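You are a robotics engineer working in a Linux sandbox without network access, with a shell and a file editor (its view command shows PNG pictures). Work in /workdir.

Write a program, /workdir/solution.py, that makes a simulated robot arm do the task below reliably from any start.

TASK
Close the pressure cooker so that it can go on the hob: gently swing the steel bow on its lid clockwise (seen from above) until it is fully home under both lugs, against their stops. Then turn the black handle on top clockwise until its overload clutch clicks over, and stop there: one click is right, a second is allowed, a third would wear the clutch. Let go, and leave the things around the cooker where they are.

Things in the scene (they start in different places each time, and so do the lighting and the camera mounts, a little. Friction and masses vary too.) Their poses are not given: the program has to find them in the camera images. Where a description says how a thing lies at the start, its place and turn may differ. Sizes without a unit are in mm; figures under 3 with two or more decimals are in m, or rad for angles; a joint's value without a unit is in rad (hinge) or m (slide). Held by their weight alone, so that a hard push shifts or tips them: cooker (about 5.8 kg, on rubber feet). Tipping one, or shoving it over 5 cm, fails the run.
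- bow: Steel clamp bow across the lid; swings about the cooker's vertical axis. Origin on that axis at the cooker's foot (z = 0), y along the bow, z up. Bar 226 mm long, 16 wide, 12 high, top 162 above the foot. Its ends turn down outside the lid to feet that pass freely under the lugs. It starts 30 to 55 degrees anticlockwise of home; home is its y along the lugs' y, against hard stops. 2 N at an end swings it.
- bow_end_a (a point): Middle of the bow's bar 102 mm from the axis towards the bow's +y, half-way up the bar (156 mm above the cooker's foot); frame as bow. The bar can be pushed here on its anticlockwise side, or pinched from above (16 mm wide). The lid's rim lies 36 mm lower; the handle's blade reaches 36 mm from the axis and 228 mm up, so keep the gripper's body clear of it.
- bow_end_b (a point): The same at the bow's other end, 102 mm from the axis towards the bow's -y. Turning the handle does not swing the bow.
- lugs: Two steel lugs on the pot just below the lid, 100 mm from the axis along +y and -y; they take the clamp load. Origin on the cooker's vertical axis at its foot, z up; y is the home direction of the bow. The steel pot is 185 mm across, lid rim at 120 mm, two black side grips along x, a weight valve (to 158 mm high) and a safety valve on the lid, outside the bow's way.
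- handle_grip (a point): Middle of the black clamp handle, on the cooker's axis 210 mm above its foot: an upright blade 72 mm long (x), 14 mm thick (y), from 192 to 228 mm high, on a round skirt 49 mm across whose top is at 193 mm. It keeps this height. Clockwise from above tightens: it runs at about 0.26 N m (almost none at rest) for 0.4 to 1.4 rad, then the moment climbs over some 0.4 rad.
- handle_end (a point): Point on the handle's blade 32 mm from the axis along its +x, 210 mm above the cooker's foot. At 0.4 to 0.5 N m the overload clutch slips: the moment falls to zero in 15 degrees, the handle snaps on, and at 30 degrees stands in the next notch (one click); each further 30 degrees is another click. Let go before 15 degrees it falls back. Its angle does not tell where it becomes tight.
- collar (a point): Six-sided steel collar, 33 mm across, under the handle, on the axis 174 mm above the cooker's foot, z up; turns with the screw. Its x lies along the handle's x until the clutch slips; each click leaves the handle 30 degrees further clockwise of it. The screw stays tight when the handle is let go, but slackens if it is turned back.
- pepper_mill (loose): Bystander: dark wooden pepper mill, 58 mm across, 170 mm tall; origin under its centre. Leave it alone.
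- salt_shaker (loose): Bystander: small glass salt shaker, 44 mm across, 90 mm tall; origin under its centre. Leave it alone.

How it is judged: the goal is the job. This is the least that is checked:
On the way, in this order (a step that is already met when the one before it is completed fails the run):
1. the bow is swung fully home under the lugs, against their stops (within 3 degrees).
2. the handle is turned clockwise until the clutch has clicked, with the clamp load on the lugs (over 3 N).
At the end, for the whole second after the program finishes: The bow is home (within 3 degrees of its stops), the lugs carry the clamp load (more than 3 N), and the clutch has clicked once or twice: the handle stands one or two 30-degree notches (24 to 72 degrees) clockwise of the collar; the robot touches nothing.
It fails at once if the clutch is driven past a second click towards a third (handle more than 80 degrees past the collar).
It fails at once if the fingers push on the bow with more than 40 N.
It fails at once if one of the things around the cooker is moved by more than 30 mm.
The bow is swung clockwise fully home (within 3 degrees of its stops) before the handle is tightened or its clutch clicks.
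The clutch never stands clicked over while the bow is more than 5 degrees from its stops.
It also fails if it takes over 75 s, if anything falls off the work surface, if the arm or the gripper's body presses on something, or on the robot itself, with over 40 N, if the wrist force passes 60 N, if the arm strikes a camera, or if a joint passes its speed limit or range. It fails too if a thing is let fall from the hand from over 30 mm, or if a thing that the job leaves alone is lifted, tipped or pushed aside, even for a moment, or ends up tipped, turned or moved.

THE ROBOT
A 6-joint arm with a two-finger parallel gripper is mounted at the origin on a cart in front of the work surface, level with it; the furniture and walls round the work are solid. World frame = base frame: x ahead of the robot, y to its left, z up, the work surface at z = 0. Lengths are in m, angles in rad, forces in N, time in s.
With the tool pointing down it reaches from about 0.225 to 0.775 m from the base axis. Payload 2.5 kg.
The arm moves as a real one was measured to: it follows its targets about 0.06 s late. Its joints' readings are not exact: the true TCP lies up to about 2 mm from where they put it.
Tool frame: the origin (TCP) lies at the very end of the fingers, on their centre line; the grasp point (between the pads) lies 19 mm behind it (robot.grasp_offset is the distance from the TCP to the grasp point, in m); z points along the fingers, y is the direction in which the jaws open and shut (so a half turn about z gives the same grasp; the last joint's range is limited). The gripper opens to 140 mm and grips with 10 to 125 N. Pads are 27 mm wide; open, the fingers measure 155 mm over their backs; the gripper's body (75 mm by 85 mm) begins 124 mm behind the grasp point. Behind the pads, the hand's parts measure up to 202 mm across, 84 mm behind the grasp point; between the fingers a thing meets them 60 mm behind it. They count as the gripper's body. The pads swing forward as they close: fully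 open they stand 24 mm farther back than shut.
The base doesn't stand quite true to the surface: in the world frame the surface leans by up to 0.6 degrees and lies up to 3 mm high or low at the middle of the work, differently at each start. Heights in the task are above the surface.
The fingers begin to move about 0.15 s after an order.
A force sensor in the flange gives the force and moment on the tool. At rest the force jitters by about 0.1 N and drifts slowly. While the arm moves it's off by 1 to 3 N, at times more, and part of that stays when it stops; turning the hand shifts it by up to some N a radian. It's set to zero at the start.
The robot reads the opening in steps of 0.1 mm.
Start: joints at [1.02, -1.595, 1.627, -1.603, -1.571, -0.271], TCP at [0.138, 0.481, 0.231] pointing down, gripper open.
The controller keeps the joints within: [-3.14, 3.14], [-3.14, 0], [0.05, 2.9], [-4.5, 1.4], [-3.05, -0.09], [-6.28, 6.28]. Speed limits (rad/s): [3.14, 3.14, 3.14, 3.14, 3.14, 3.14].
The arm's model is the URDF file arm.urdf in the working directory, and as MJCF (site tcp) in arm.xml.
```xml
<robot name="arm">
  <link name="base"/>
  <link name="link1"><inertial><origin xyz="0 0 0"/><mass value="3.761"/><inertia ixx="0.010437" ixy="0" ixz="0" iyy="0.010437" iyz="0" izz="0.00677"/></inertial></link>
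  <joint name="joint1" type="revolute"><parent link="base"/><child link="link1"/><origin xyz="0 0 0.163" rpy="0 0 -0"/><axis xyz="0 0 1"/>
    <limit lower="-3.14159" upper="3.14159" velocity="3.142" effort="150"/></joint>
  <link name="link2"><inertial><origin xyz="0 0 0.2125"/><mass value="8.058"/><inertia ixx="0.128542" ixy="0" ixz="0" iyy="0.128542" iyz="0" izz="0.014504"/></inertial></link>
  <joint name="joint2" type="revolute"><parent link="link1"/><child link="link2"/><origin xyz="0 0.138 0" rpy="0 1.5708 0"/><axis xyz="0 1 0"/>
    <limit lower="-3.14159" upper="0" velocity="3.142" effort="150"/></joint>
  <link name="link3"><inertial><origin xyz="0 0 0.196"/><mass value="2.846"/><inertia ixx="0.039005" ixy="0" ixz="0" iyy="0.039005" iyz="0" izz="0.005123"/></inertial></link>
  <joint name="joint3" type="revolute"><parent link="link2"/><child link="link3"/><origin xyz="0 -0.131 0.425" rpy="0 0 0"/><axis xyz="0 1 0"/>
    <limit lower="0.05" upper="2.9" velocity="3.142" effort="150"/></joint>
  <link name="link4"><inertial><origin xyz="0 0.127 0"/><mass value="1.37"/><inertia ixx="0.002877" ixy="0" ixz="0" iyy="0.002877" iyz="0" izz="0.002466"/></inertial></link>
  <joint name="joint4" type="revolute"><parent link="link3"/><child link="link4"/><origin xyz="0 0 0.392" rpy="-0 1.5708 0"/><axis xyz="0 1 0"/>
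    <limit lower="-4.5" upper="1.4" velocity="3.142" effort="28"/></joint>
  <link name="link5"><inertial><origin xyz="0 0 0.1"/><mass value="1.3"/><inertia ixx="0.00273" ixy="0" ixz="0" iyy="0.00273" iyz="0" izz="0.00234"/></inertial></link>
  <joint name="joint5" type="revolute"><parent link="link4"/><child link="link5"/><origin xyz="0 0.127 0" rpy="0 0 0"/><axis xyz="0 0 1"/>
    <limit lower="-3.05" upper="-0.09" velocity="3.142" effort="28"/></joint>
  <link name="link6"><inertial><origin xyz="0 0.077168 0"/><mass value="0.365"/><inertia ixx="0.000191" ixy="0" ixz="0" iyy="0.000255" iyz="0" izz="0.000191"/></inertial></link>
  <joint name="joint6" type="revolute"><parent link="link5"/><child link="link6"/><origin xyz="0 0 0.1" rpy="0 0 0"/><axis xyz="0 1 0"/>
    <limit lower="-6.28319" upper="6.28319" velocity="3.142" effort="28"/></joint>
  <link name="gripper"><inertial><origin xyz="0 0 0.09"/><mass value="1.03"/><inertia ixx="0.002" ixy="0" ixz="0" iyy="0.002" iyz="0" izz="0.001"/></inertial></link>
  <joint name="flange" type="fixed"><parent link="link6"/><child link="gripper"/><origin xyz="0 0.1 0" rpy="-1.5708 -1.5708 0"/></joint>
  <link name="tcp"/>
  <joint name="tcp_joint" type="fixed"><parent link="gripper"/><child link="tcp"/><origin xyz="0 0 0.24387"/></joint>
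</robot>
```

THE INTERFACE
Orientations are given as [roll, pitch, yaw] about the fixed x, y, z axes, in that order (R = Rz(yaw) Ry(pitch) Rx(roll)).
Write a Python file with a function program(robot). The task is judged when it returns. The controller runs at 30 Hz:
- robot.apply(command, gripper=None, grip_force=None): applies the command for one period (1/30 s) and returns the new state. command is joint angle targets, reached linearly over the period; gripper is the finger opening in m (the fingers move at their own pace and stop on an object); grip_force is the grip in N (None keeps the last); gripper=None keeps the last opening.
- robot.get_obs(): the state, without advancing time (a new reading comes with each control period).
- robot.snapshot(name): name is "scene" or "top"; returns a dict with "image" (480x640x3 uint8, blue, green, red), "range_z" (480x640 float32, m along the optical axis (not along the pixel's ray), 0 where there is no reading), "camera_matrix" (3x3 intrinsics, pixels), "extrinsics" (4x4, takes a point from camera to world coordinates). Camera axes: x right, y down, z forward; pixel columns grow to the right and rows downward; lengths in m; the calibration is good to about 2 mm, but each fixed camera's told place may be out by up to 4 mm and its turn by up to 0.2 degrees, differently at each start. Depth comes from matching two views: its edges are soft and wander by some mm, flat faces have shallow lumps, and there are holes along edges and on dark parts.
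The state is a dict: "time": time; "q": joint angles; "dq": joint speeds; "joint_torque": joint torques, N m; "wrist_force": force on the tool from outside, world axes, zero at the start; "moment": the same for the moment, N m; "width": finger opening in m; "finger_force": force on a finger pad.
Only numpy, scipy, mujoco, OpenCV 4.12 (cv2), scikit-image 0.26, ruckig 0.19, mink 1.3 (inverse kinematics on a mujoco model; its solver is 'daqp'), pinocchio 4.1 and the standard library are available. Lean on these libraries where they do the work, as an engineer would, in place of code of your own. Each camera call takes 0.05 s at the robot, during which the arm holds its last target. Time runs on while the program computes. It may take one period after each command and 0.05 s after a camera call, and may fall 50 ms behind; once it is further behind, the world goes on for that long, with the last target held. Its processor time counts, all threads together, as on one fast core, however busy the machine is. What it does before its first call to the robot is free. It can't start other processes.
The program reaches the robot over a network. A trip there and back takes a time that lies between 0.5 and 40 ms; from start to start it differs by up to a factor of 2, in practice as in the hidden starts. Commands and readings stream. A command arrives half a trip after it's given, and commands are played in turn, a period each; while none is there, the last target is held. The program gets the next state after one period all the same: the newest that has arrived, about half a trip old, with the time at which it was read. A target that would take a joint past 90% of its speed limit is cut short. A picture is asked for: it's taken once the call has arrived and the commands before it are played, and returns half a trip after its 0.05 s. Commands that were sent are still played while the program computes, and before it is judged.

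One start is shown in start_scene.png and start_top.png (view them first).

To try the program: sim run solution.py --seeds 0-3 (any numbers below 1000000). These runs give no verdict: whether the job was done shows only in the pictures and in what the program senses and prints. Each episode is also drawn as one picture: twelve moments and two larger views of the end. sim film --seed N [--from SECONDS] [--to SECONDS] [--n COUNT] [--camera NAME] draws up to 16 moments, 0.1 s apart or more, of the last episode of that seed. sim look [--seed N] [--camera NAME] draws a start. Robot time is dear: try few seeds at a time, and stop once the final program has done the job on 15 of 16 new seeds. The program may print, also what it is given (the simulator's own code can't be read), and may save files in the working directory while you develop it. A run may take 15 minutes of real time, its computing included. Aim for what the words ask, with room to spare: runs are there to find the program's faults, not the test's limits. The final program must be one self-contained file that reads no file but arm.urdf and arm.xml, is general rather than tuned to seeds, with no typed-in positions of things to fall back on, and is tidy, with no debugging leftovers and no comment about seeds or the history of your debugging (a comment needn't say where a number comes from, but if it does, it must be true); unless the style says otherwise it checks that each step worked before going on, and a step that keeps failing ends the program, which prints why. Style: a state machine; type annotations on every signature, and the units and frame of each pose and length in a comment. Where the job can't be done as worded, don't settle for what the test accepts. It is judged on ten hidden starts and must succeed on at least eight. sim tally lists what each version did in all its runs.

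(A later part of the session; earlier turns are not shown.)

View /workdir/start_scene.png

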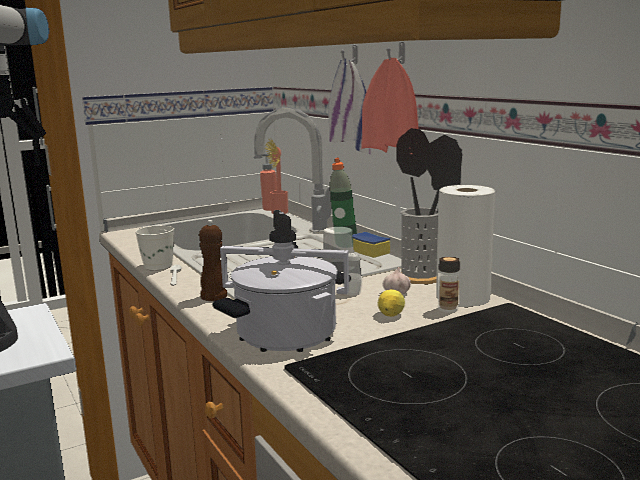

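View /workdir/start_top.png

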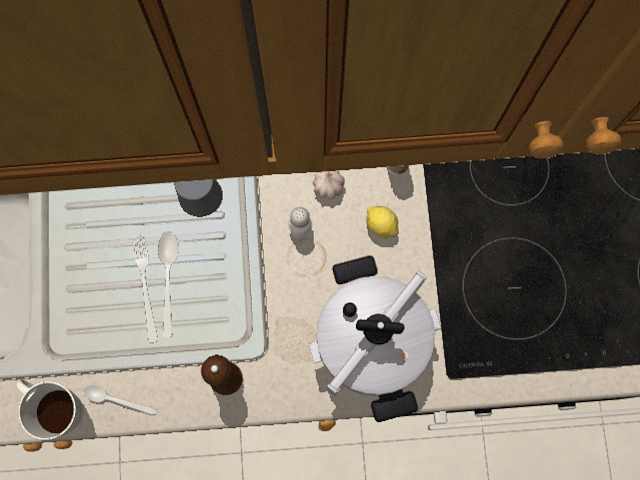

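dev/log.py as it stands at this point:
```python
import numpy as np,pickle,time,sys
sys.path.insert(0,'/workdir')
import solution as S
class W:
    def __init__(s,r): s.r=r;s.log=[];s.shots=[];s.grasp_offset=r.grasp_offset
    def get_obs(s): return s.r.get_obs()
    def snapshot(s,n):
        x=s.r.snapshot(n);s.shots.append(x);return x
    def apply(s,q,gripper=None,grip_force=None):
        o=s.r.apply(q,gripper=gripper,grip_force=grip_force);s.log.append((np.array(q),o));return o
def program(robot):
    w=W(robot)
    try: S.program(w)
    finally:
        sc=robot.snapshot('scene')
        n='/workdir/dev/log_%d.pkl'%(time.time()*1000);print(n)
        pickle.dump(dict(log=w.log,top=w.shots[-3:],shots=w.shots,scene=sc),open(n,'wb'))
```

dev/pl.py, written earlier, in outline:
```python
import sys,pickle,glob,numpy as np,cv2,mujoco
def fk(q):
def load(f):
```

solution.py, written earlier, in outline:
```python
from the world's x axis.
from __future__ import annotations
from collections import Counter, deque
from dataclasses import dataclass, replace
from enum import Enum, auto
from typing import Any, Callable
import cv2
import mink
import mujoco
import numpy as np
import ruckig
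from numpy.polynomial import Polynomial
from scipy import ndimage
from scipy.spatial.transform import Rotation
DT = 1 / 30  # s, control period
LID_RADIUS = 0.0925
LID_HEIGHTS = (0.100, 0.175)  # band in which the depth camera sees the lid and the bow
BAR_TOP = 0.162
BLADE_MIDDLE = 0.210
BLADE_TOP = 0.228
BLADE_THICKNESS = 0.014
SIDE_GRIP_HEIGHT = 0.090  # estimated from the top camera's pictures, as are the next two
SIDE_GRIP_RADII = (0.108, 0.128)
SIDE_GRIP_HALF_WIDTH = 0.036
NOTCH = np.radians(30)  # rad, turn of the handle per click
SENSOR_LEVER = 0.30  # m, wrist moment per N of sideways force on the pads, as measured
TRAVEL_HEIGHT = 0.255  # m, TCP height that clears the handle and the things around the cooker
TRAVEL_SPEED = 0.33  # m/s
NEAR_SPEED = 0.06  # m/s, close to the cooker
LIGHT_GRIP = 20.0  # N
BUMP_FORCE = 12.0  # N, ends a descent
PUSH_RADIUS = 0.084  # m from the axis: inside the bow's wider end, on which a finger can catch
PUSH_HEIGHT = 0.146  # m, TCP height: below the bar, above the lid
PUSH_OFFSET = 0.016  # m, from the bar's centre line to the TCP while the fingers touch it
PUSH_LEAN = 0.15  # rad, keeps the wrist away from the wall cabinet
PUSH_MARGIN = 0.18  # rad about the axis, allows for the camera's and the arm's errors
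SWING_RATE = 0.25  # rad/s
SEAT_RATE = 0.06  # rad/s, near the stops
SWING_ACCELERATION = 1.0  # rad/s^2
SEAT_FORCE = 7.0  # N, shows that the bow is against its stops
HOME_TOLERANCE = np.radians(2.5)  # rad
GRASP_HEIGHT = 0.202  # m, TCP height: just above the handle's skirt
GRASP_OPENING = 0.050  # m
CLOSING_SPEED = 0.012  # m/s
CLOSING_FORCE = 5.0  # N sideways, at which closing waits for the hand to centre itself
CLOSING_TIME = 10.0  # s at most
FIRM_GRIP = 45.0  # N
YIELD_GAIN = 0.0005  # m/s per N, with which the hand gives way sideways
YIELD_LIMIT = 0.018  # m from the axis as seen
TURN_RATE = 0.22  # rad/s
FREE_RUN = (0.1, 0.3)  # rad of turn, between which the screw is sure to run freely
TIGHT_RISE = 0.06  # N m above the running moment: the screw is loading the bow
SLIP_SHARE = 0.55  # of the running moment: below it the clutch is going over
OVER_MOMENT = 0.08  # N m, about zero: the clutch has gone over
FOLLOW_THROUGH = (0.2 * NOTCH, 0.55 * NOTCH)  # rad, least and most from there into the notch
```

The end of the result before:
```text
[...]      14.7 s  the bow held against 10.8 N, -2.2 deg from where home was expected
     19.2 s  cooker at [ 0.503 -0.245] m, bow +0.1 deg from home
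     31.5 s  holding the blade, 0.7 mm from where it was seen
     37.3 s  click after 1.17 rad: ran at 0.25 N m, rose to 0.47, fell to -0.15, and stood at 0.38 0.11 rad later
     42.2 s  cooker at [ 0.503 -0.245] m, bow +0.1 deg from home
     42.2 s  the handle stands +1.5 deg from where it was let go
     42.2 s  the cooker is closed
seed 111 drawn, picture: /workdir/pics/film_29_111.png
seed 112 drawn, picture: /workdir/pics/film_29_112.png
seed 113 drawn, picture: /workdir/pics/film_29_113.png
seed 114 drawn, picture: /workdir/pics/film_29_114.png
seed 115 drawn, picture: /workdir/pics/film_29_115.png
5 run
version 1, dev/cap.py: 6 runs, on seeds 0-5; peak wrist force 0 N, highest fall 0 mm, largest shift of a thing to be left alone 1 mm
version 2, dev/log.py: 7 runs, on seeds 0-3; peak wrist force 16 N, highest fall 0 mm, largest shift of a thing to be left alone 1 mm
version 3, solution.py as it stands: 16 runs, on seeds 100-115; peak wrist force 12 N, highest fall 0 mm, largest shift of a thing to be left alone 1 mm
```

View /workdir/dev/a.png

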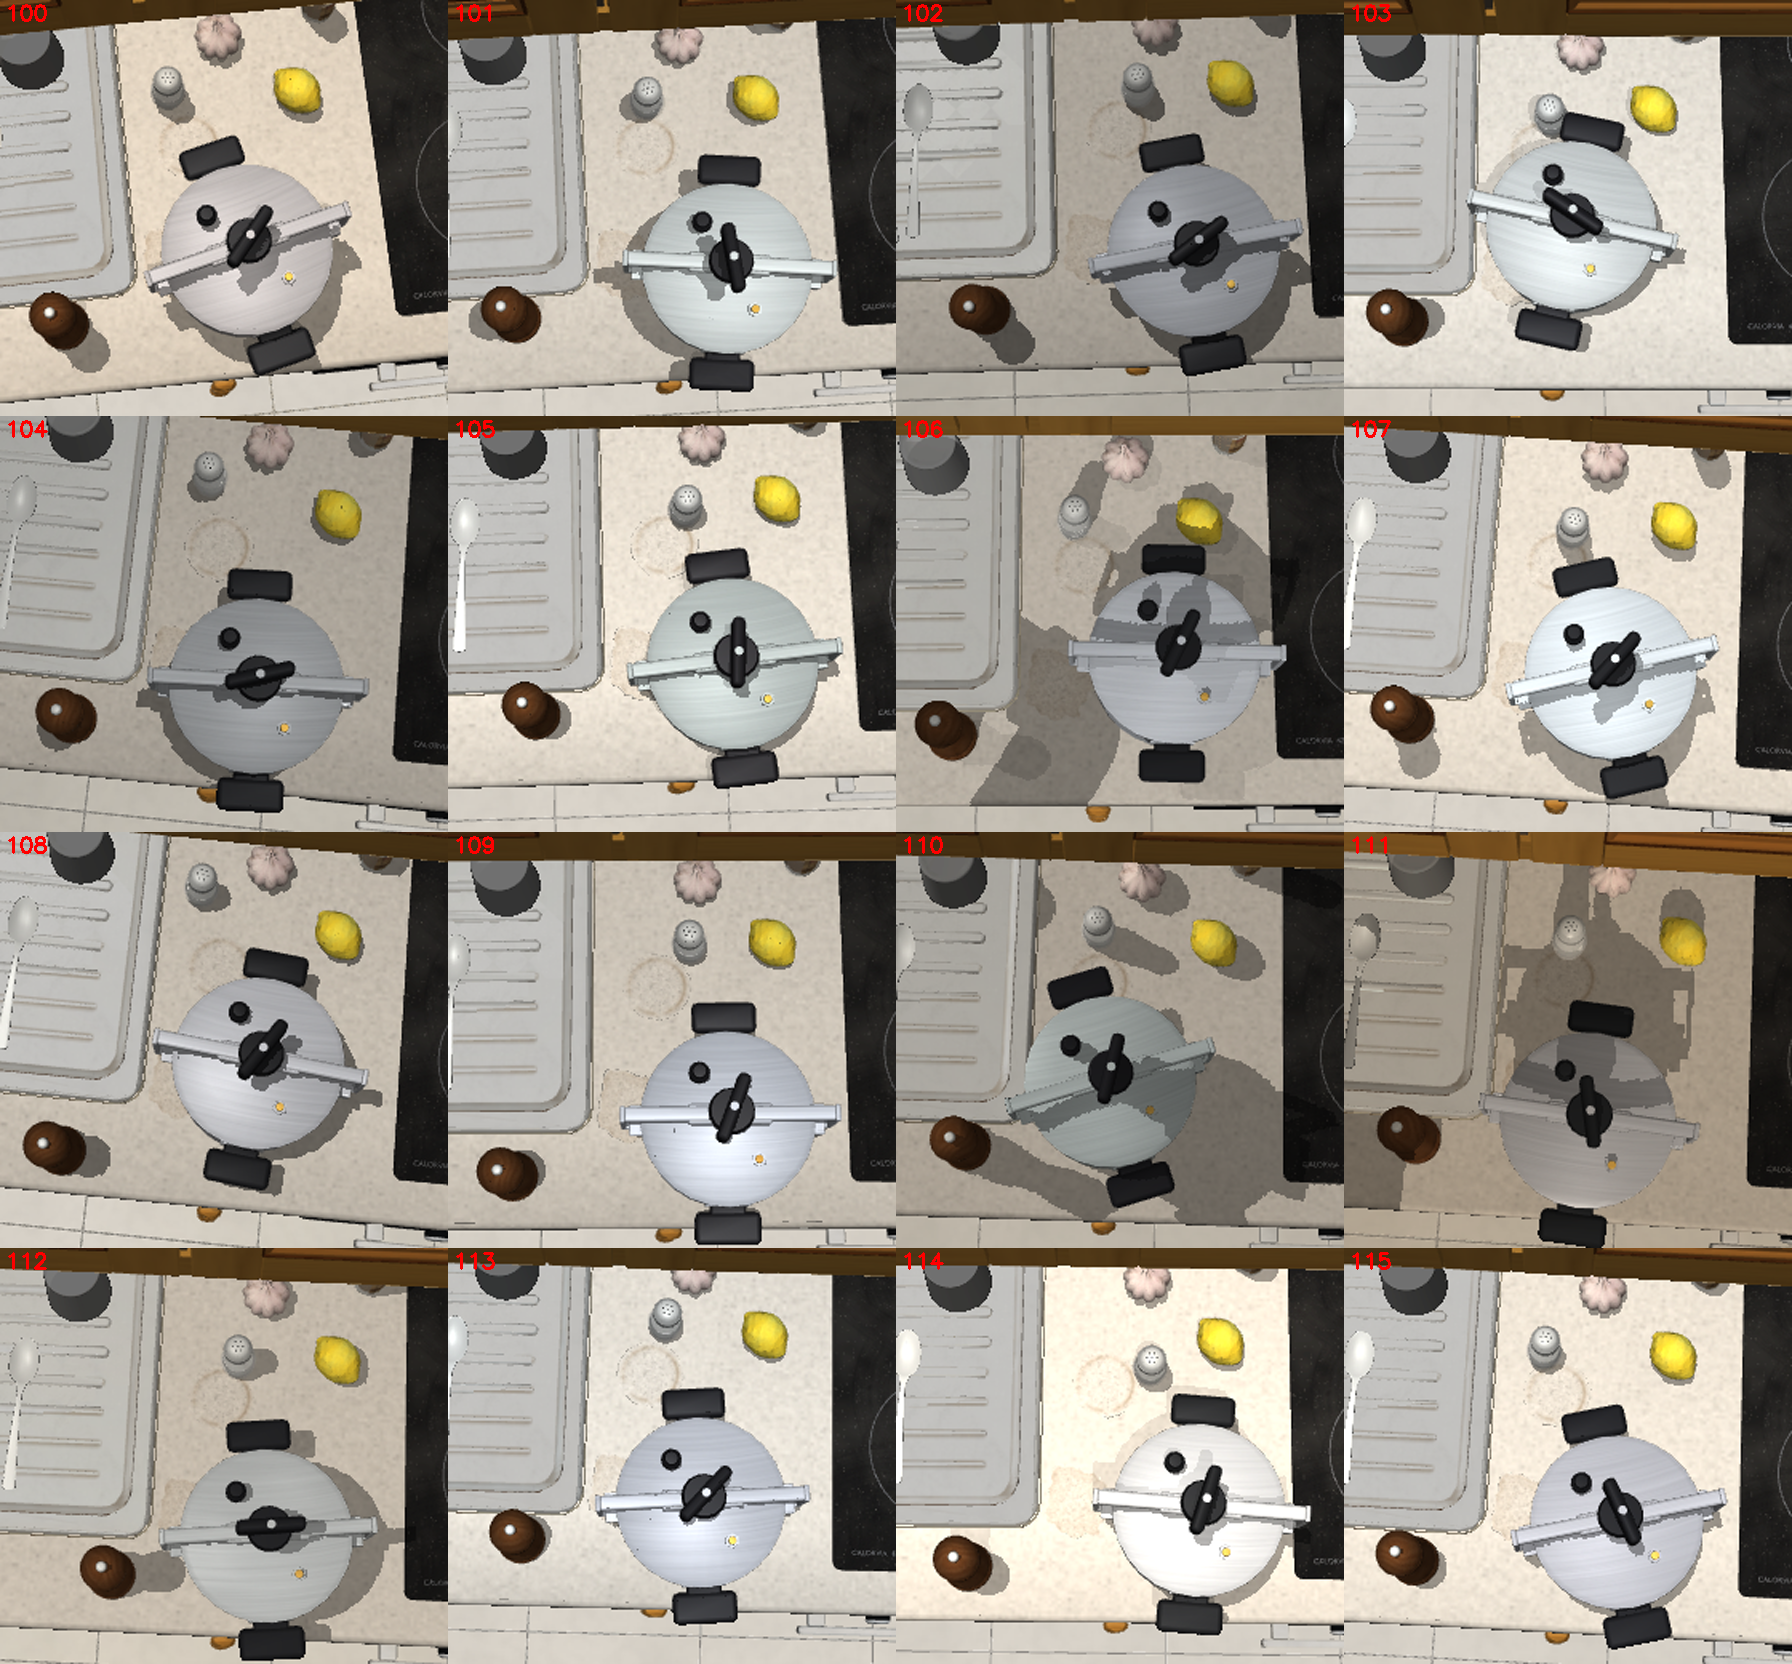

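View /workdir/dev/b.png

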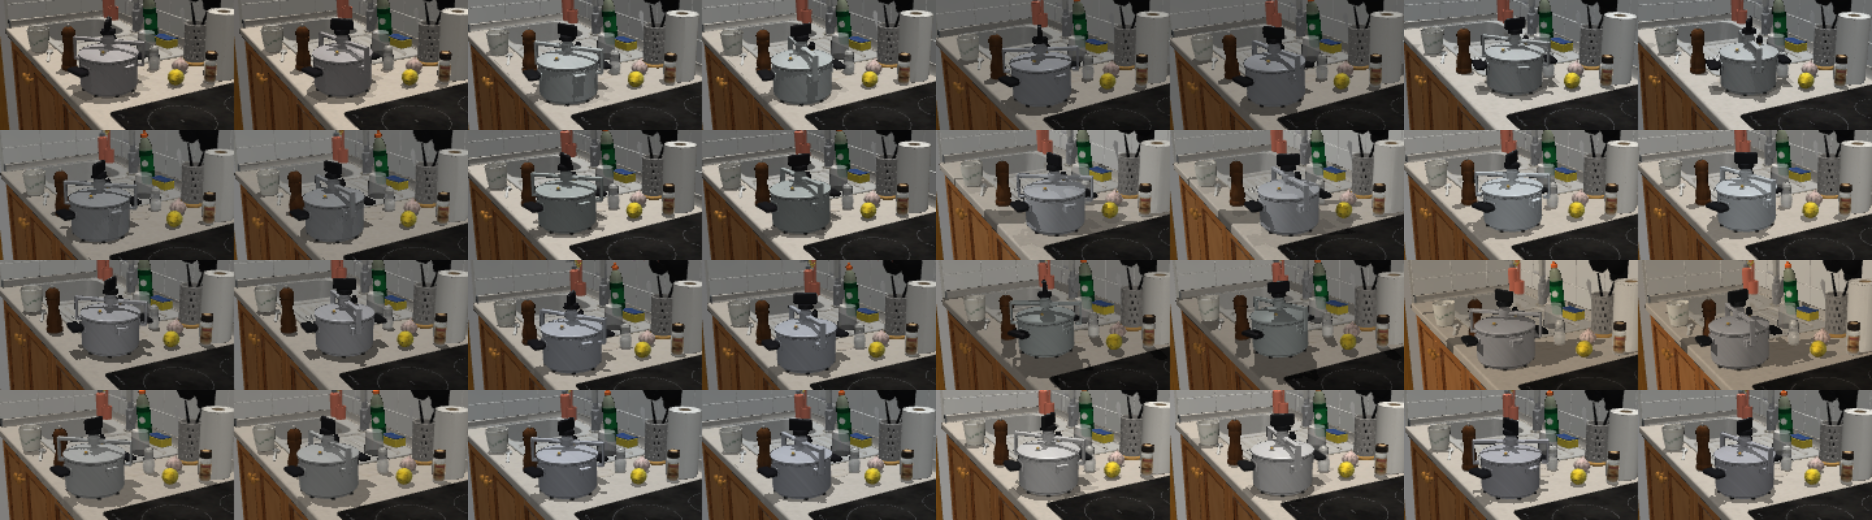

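```bash
cd /workdir; sim run dev/log.py --seeds 107; sim run dev/log.py --seeds 114; cat > dev/pl3.py <<'E'
import sys;sys.path.insert(0,'dev')
from pl import *
cols=[];fs=sorted(glob.glob('dev/log_*'))[-int(sys.argv[1]):]
for f in fs:
    D=load(f);t=D['t'];i=np.nonzero(D['ff']>float(sys.argv[2]))[0]
    k=slice(i[0]-30,i[-1]+15)
    cols.append(np.vstack([panel(t[k],y[k],n,1900//len(fs),200) for n,y in[('Mz',D['M'][:,2]),('side',D['M'][:,:2]/.3),('F',D['F']),('w',np.minimum(D['w'],.02)),('ff',D['ff']),('xyz',D['P'][:,:3]-D['P'][i[0],:3])]]))
cv2.imwrite('dev/a.png',np.hstack(cols))
E
python3 dev/pl3.py 2 35
```

View /workdir/dev/a.png

```text
seed 107: ran (43.23 s, 0.41 s of it while the program computed)
  peaks (forces smoothed over 0.04 s; joint_speed as a share of its limit): {'wrist_N': 9.31, 'joint_speed': 0.61}
  printed:
      0.3 s  cooker at [ 0.525 -0.24 ] m, bow +36.9 deg from home
     13.2 s  the bow held against 9.5 N, -0.6 deg from where home was expected
     17.3 s  cooker at [ 0.525 -0.24 ] m, bow -0.0 deg from home
     30.8 s  holding the blade, 2.4 mm from where it was seen
     36.9 s  click after 1.24 rad: ran at 0.26 N m, rose to 0.48, fell to -0.07, and stood at 0.39 0.10 rad later
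     41.8 s  cooker at [ 0.525  -0.2405] m, bow -0.0 deg from home
     41.8 s  the handle stands +2.9 deg from where it was let go
     41.8 s  the cooker is closed
    /workdir/dev/log_1799217631909.pkl
seed 107 drawn, picture: /workdir/pics/film_30_107.png
1 run
seed 114: ran (45.38 s, 0.35 s of it while the program computed)
  peaks (forces smoothed over 0.04 s; joint_speed as a share of its limit): {'wrist_N': 10.39, 'joint_speed': 0.58}
  printed:
      0.3 s  cooker at [ 0.497  -0.2765] m, bow +42.2 deg from home
     14.9 s  the bow held against 10.3 N, -5.2 deg from where home was expected
     19.1 s  cooker at [ 0.497  -0.2765] m, bow +0.2 deg from home
     32.5 s  holding the blade, 1.8 mm from where it was seen
     39.0 s  click after 1.31 rad: ran at 0.27 N m, rose to 0.51, fell to -0.10, and stood at 0.41 0.12 rad later
     44.0 s  cooker at [ 0.497  -0.2765] m, bow +0.2 deg from home
     44.0 s  the handle stands +2.9 deg from where it was let go
     44.0 s  the cooker is closed
    /workdir/dev/log_1799217742978.pkl
seed 114 drawn, picture: /workdir/pics/film_31_114.png
1 run
```

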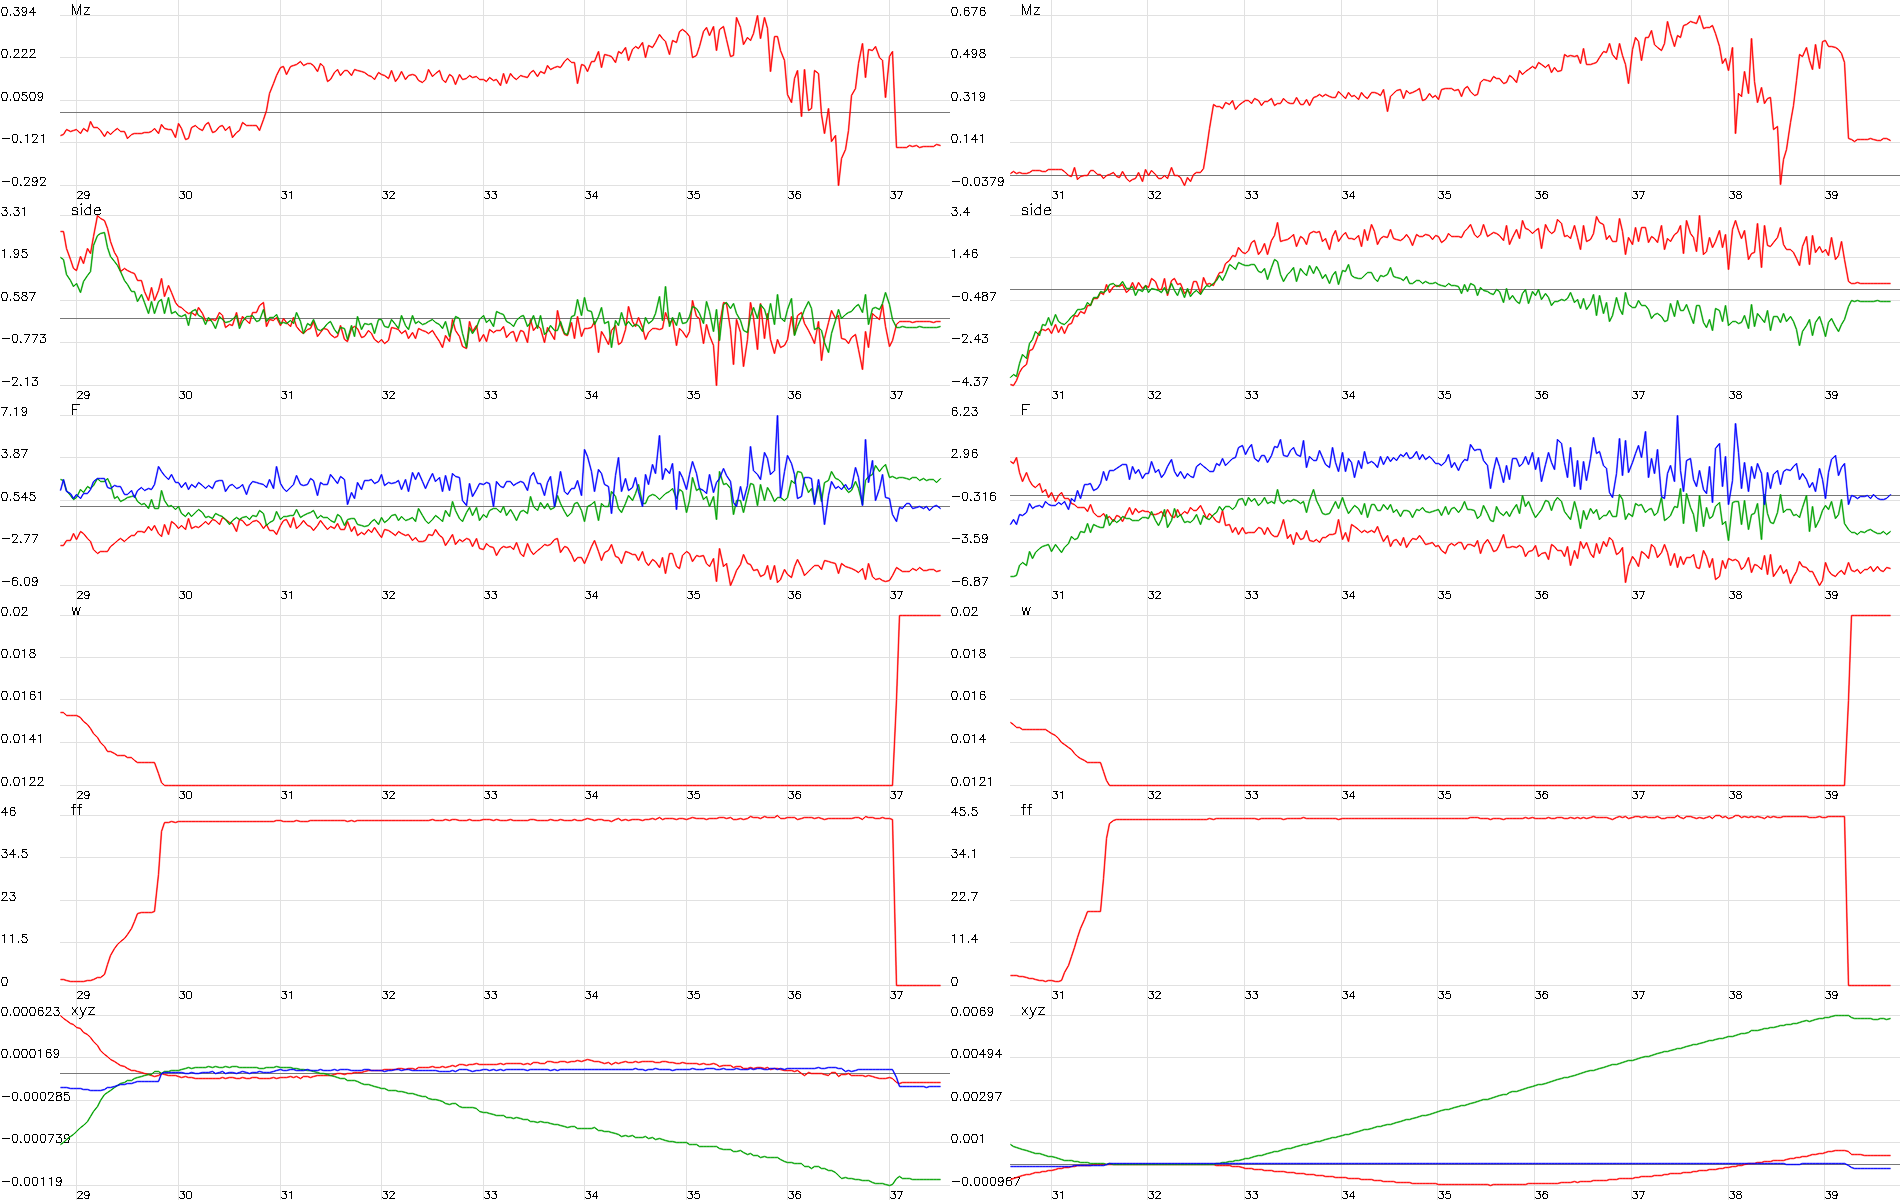

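```bash
cd /workdir; python3 - <<'E'
import cv2,numpy as np
T=[]
for f in['24_107','30_107','29_114','31_114']:
    im=cv2.imread(f'pics/film_{f}.png')
    T.append(np.vstack([cv2.resize(im[905:1035,280:410],None,fx=3.6,fy=3.6,interpolation=cv2.INTER_CUBIC),cv2.resize(im[855:920,825:890],(468,468),interpolation=cv2.INTER_CUBIC)]))
cv2.imwrite('dev/b.png',np.hstack(T))
E
cat > dev/t4.py <<'E'
import sys;sys.path.insert(0,'dev')
from pl import *
out=[]
for f in sorted(glob.glob('dev/log_*')):
    D=load(f);t=D['t'];i=np.nonzero(D['ff']>35)[0]
    if not len(i):continue
    k=slice(i[-1]-170,i[-1]+8)
    out.append(np.hstack([panel(t[k],D['M'][k,2],'Mz '+f,950,190),panel(t[k],np.c_[D['M'][k,:2]/.3,D['F'][k,2]],'side,Fz',950,190)]))
cv2.imwrite('dev/a.png',np.vstack(out))
E
python3 dev/t4.py
```

View /workdir/dev/b.png

View /workdir/dev/a.png

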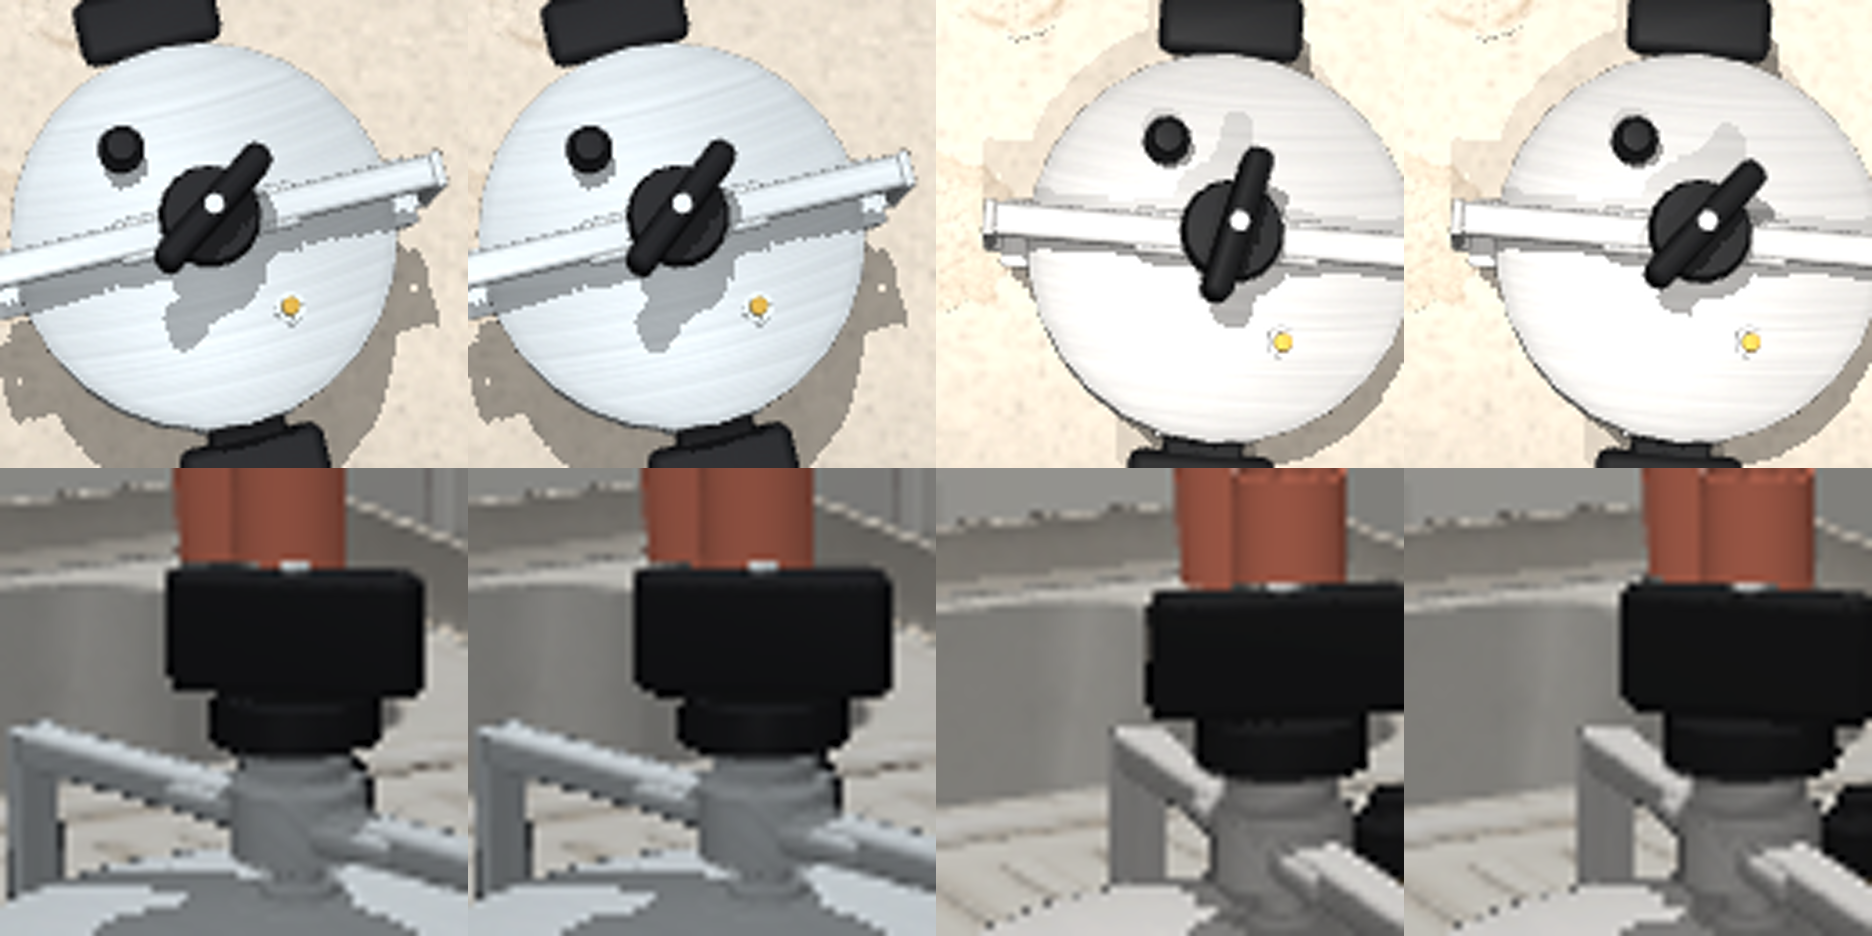

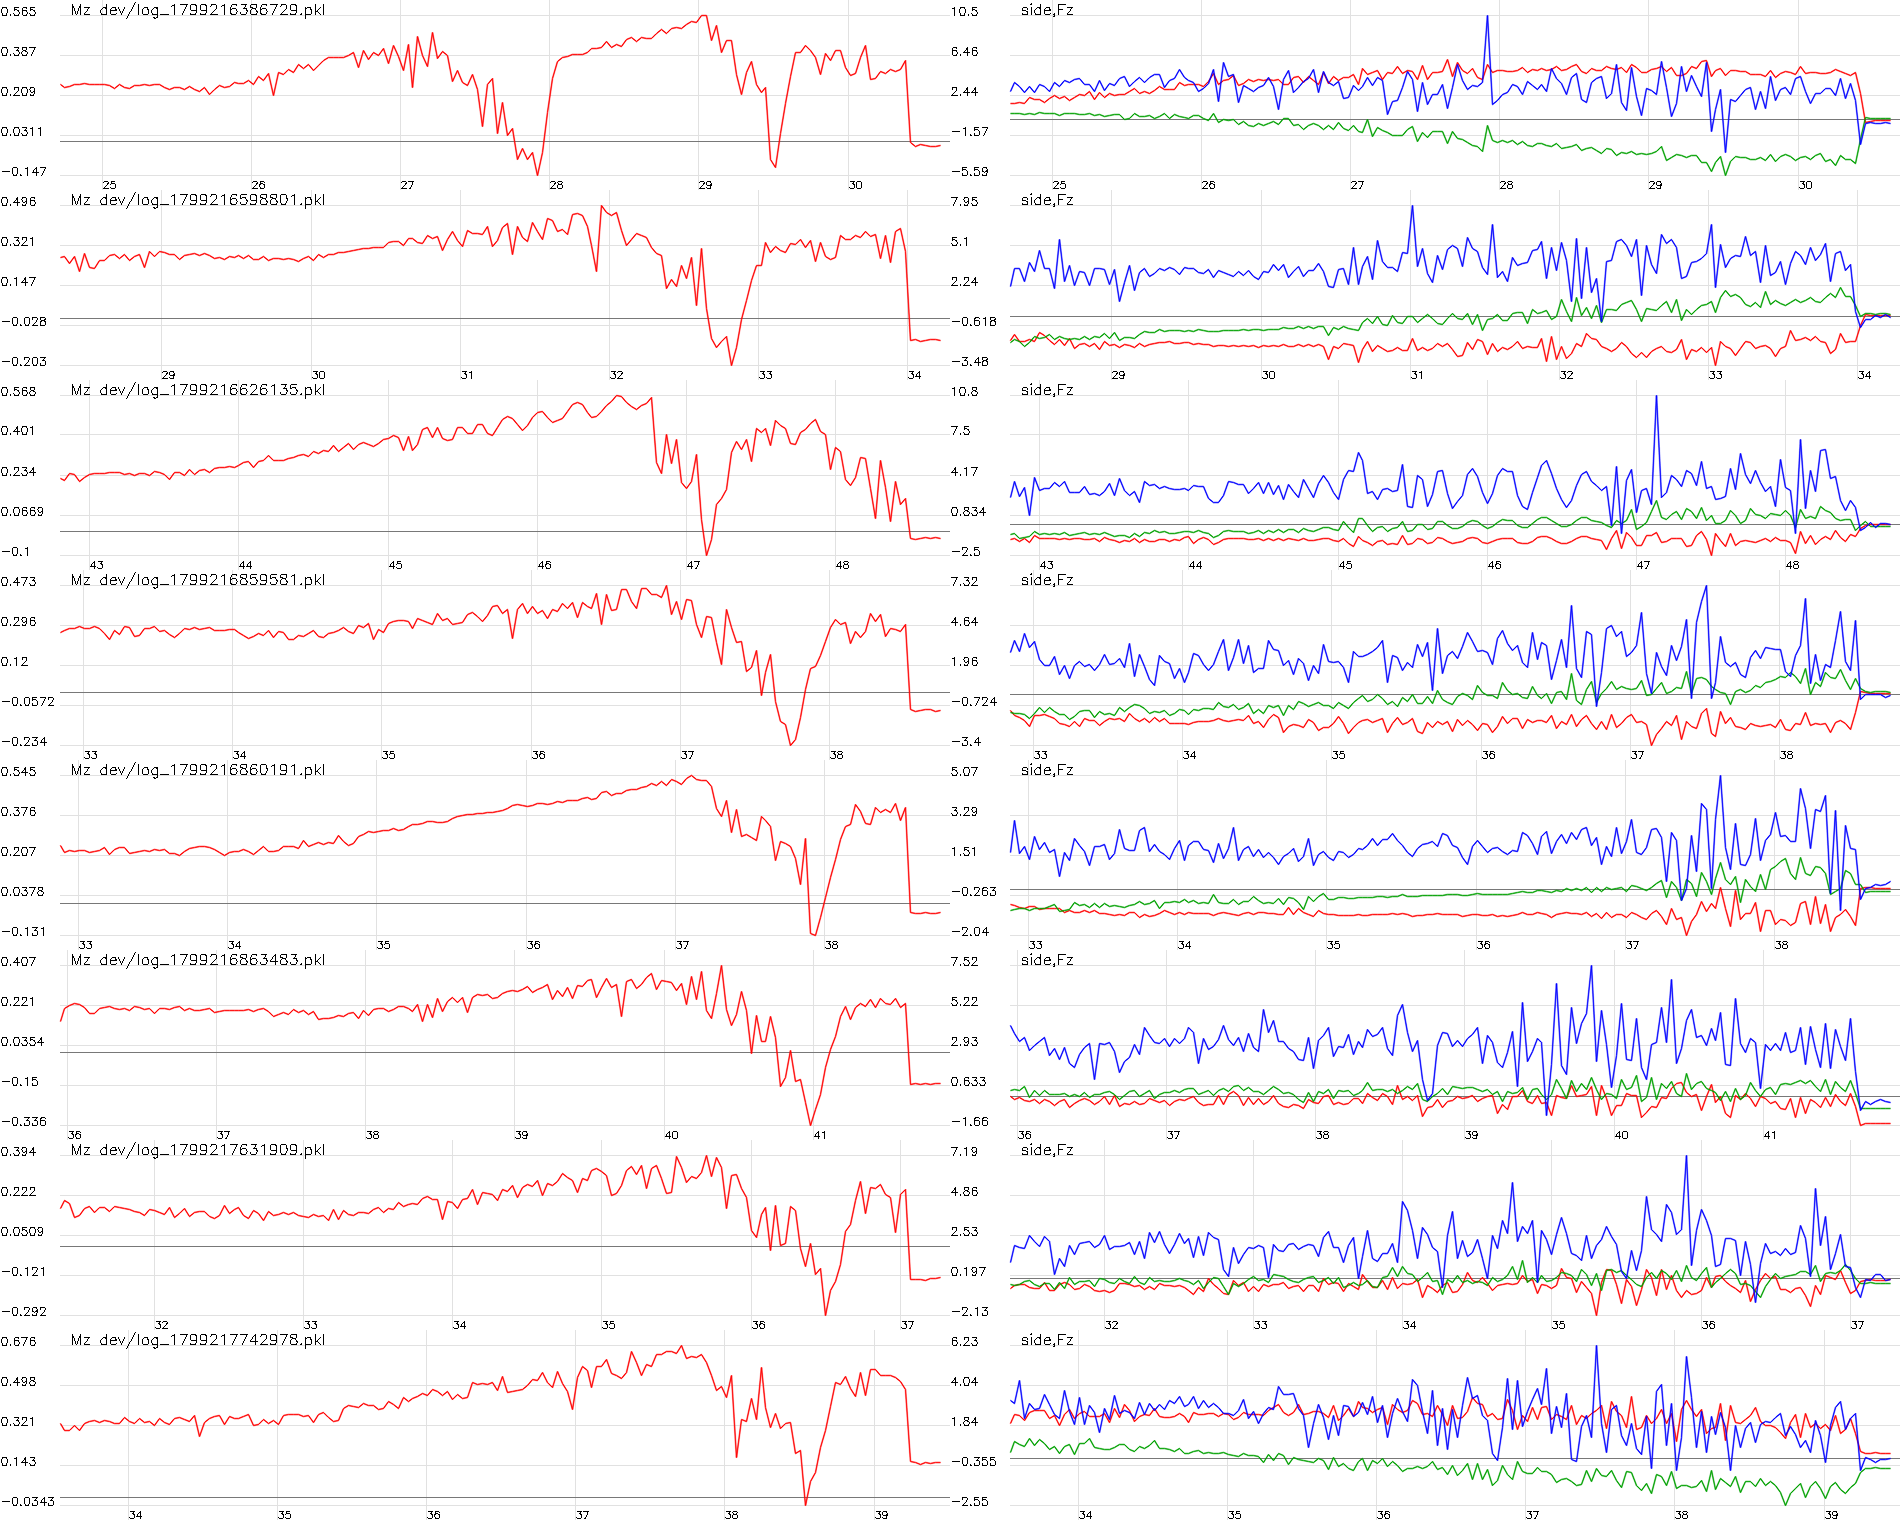

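```bash
cd /workdir; cat > dev/exp.py <<'E'
import numpy as np,pickle,time,sys
sys.path[:0]=['/workdir','/workdir/dev']
import solution as S
from log import W
class J(S.Job):
    def check_bow(s): return S.State.GRASP_HANDLE
    def withdraw(s): s.arm.rise()
    def st(s,rate):
        s.arm.step(s.yielding(s.arm.pose.jaws-rate*S.DT));return s.arm.twist(5)
    def turn_handle(s):
        a=s.arm
        while s.st(.4)<.32: pass
        res=[]
        while a.state['time']<72:
            hi=0
            while True:
                m=s.st(.22);hi=max(hi,m)
                if hi>.36 and m<hi-.17:
                    res.append('%.2f'%hi)
                    for _ in range(22): s.st(-.7)
                    break
                if m>.6:
                    for _ in range(12): s.st(0)
                    res.append('STUCK@%.1f(%.2f)'%(a.state['time'],a.twist(5)))
                    for _ in range(15): s.st(-.4)
                    break
                if a.state['time']>73:break
        print(res);return S.State.DONE
def program(robot):
    w=W(robot)
    try: J(w).run()
    finally:
        n='/workdir/dev/log_%d.pkl'%(time.time()*1000);print(n)
        pickle.dump(dict(log=w.log),open(n,'wb'))
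E
sim run dev/exp.py --seeds 114;sim run dev/exp.py --seeds 2
cat > dev/t5.py <<'E'
import sys;sys.path.insert(0,'dev')
from pl import *
out=[]
for f in sorted(glob.glob('dev/log_*'))[-int(sys.argv[1]):]:
    D=load(f);t=D['t'];i=np.nonzero(D['ff']>15)[0];i=i[t[i]>16]
    k=slice(i[0],i[-1]+8)
    out+=[panel(t[k],D['M'][k,2],'Mz '+f,1900,300),panel(t[k],D['P'][k,3],'yaw',1900,130)]
cv2.imwrite('dev/a.png',np.vstack(out))
E
python3 dev/t5.py 2
```

View /workdir/dev/a.png

```text
seed 114: ran (74.67 s, 0.13 s of it while the program computed)
  peaks (forces smoothed over 0.04 s; joint_speed as a share of its limit): {'wrist_N': 10.39, 'joint_speed': 0.58}
  printed:
      0.3 s  cooker at [ 0.497  -0.2765] m, bow +42.2 deg from home
     14.9 s  the bow held against 10.3 N, -5.2 deg from where home was expected
     29.7 s  holding the blade, 1.8 mm from where it was seen
    ['0.47', '0.52', '0.47', '0.47', '0.49', '0.59', '0.52', '0.51', '0.50', 'STUCK@62.5(0.59)', '0.50', '0.52', '0.48', '0.50']
     73.3 s  the cooker is closed
    /workdir/dev/log_1799218013663.pkl
seed 114 drawn, picture: /workdir/pics/film_32_114.png
1 run
seed 2: ran (74.58 s, 0.17 s of it while the program computed)
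  peaks (forces smoothed over 0.04 s; joint_speed as a share of its limit): {'wrist_N': 11.93, 'joint_speed': 0.51}
  printed:
      0.4 s  cooker at [ 0.568  -0.2615] m, bow +44.7 deg from home
     13.4 s  the bow held against 10.3 N, +0.5 deg from where home was expected
     28.1 s  holding the blade, 3.0 mm from where it was seen
    ['0.50', '0.46', 'STUCK@39.3(0.61)', '0.50', '0.50', 'STUCK@47.3(0.60)', '0.49', '0.47', '0.48', '0.58', '0.47', '0.42', '0.46', '0.52', '0.50']
     73.3 s  the cooker is closed
    /workdir/dev/log_1799218175234.pkl
seed 2 drawn, picture: /workdir/pics/film_33_2.png
1 run
```

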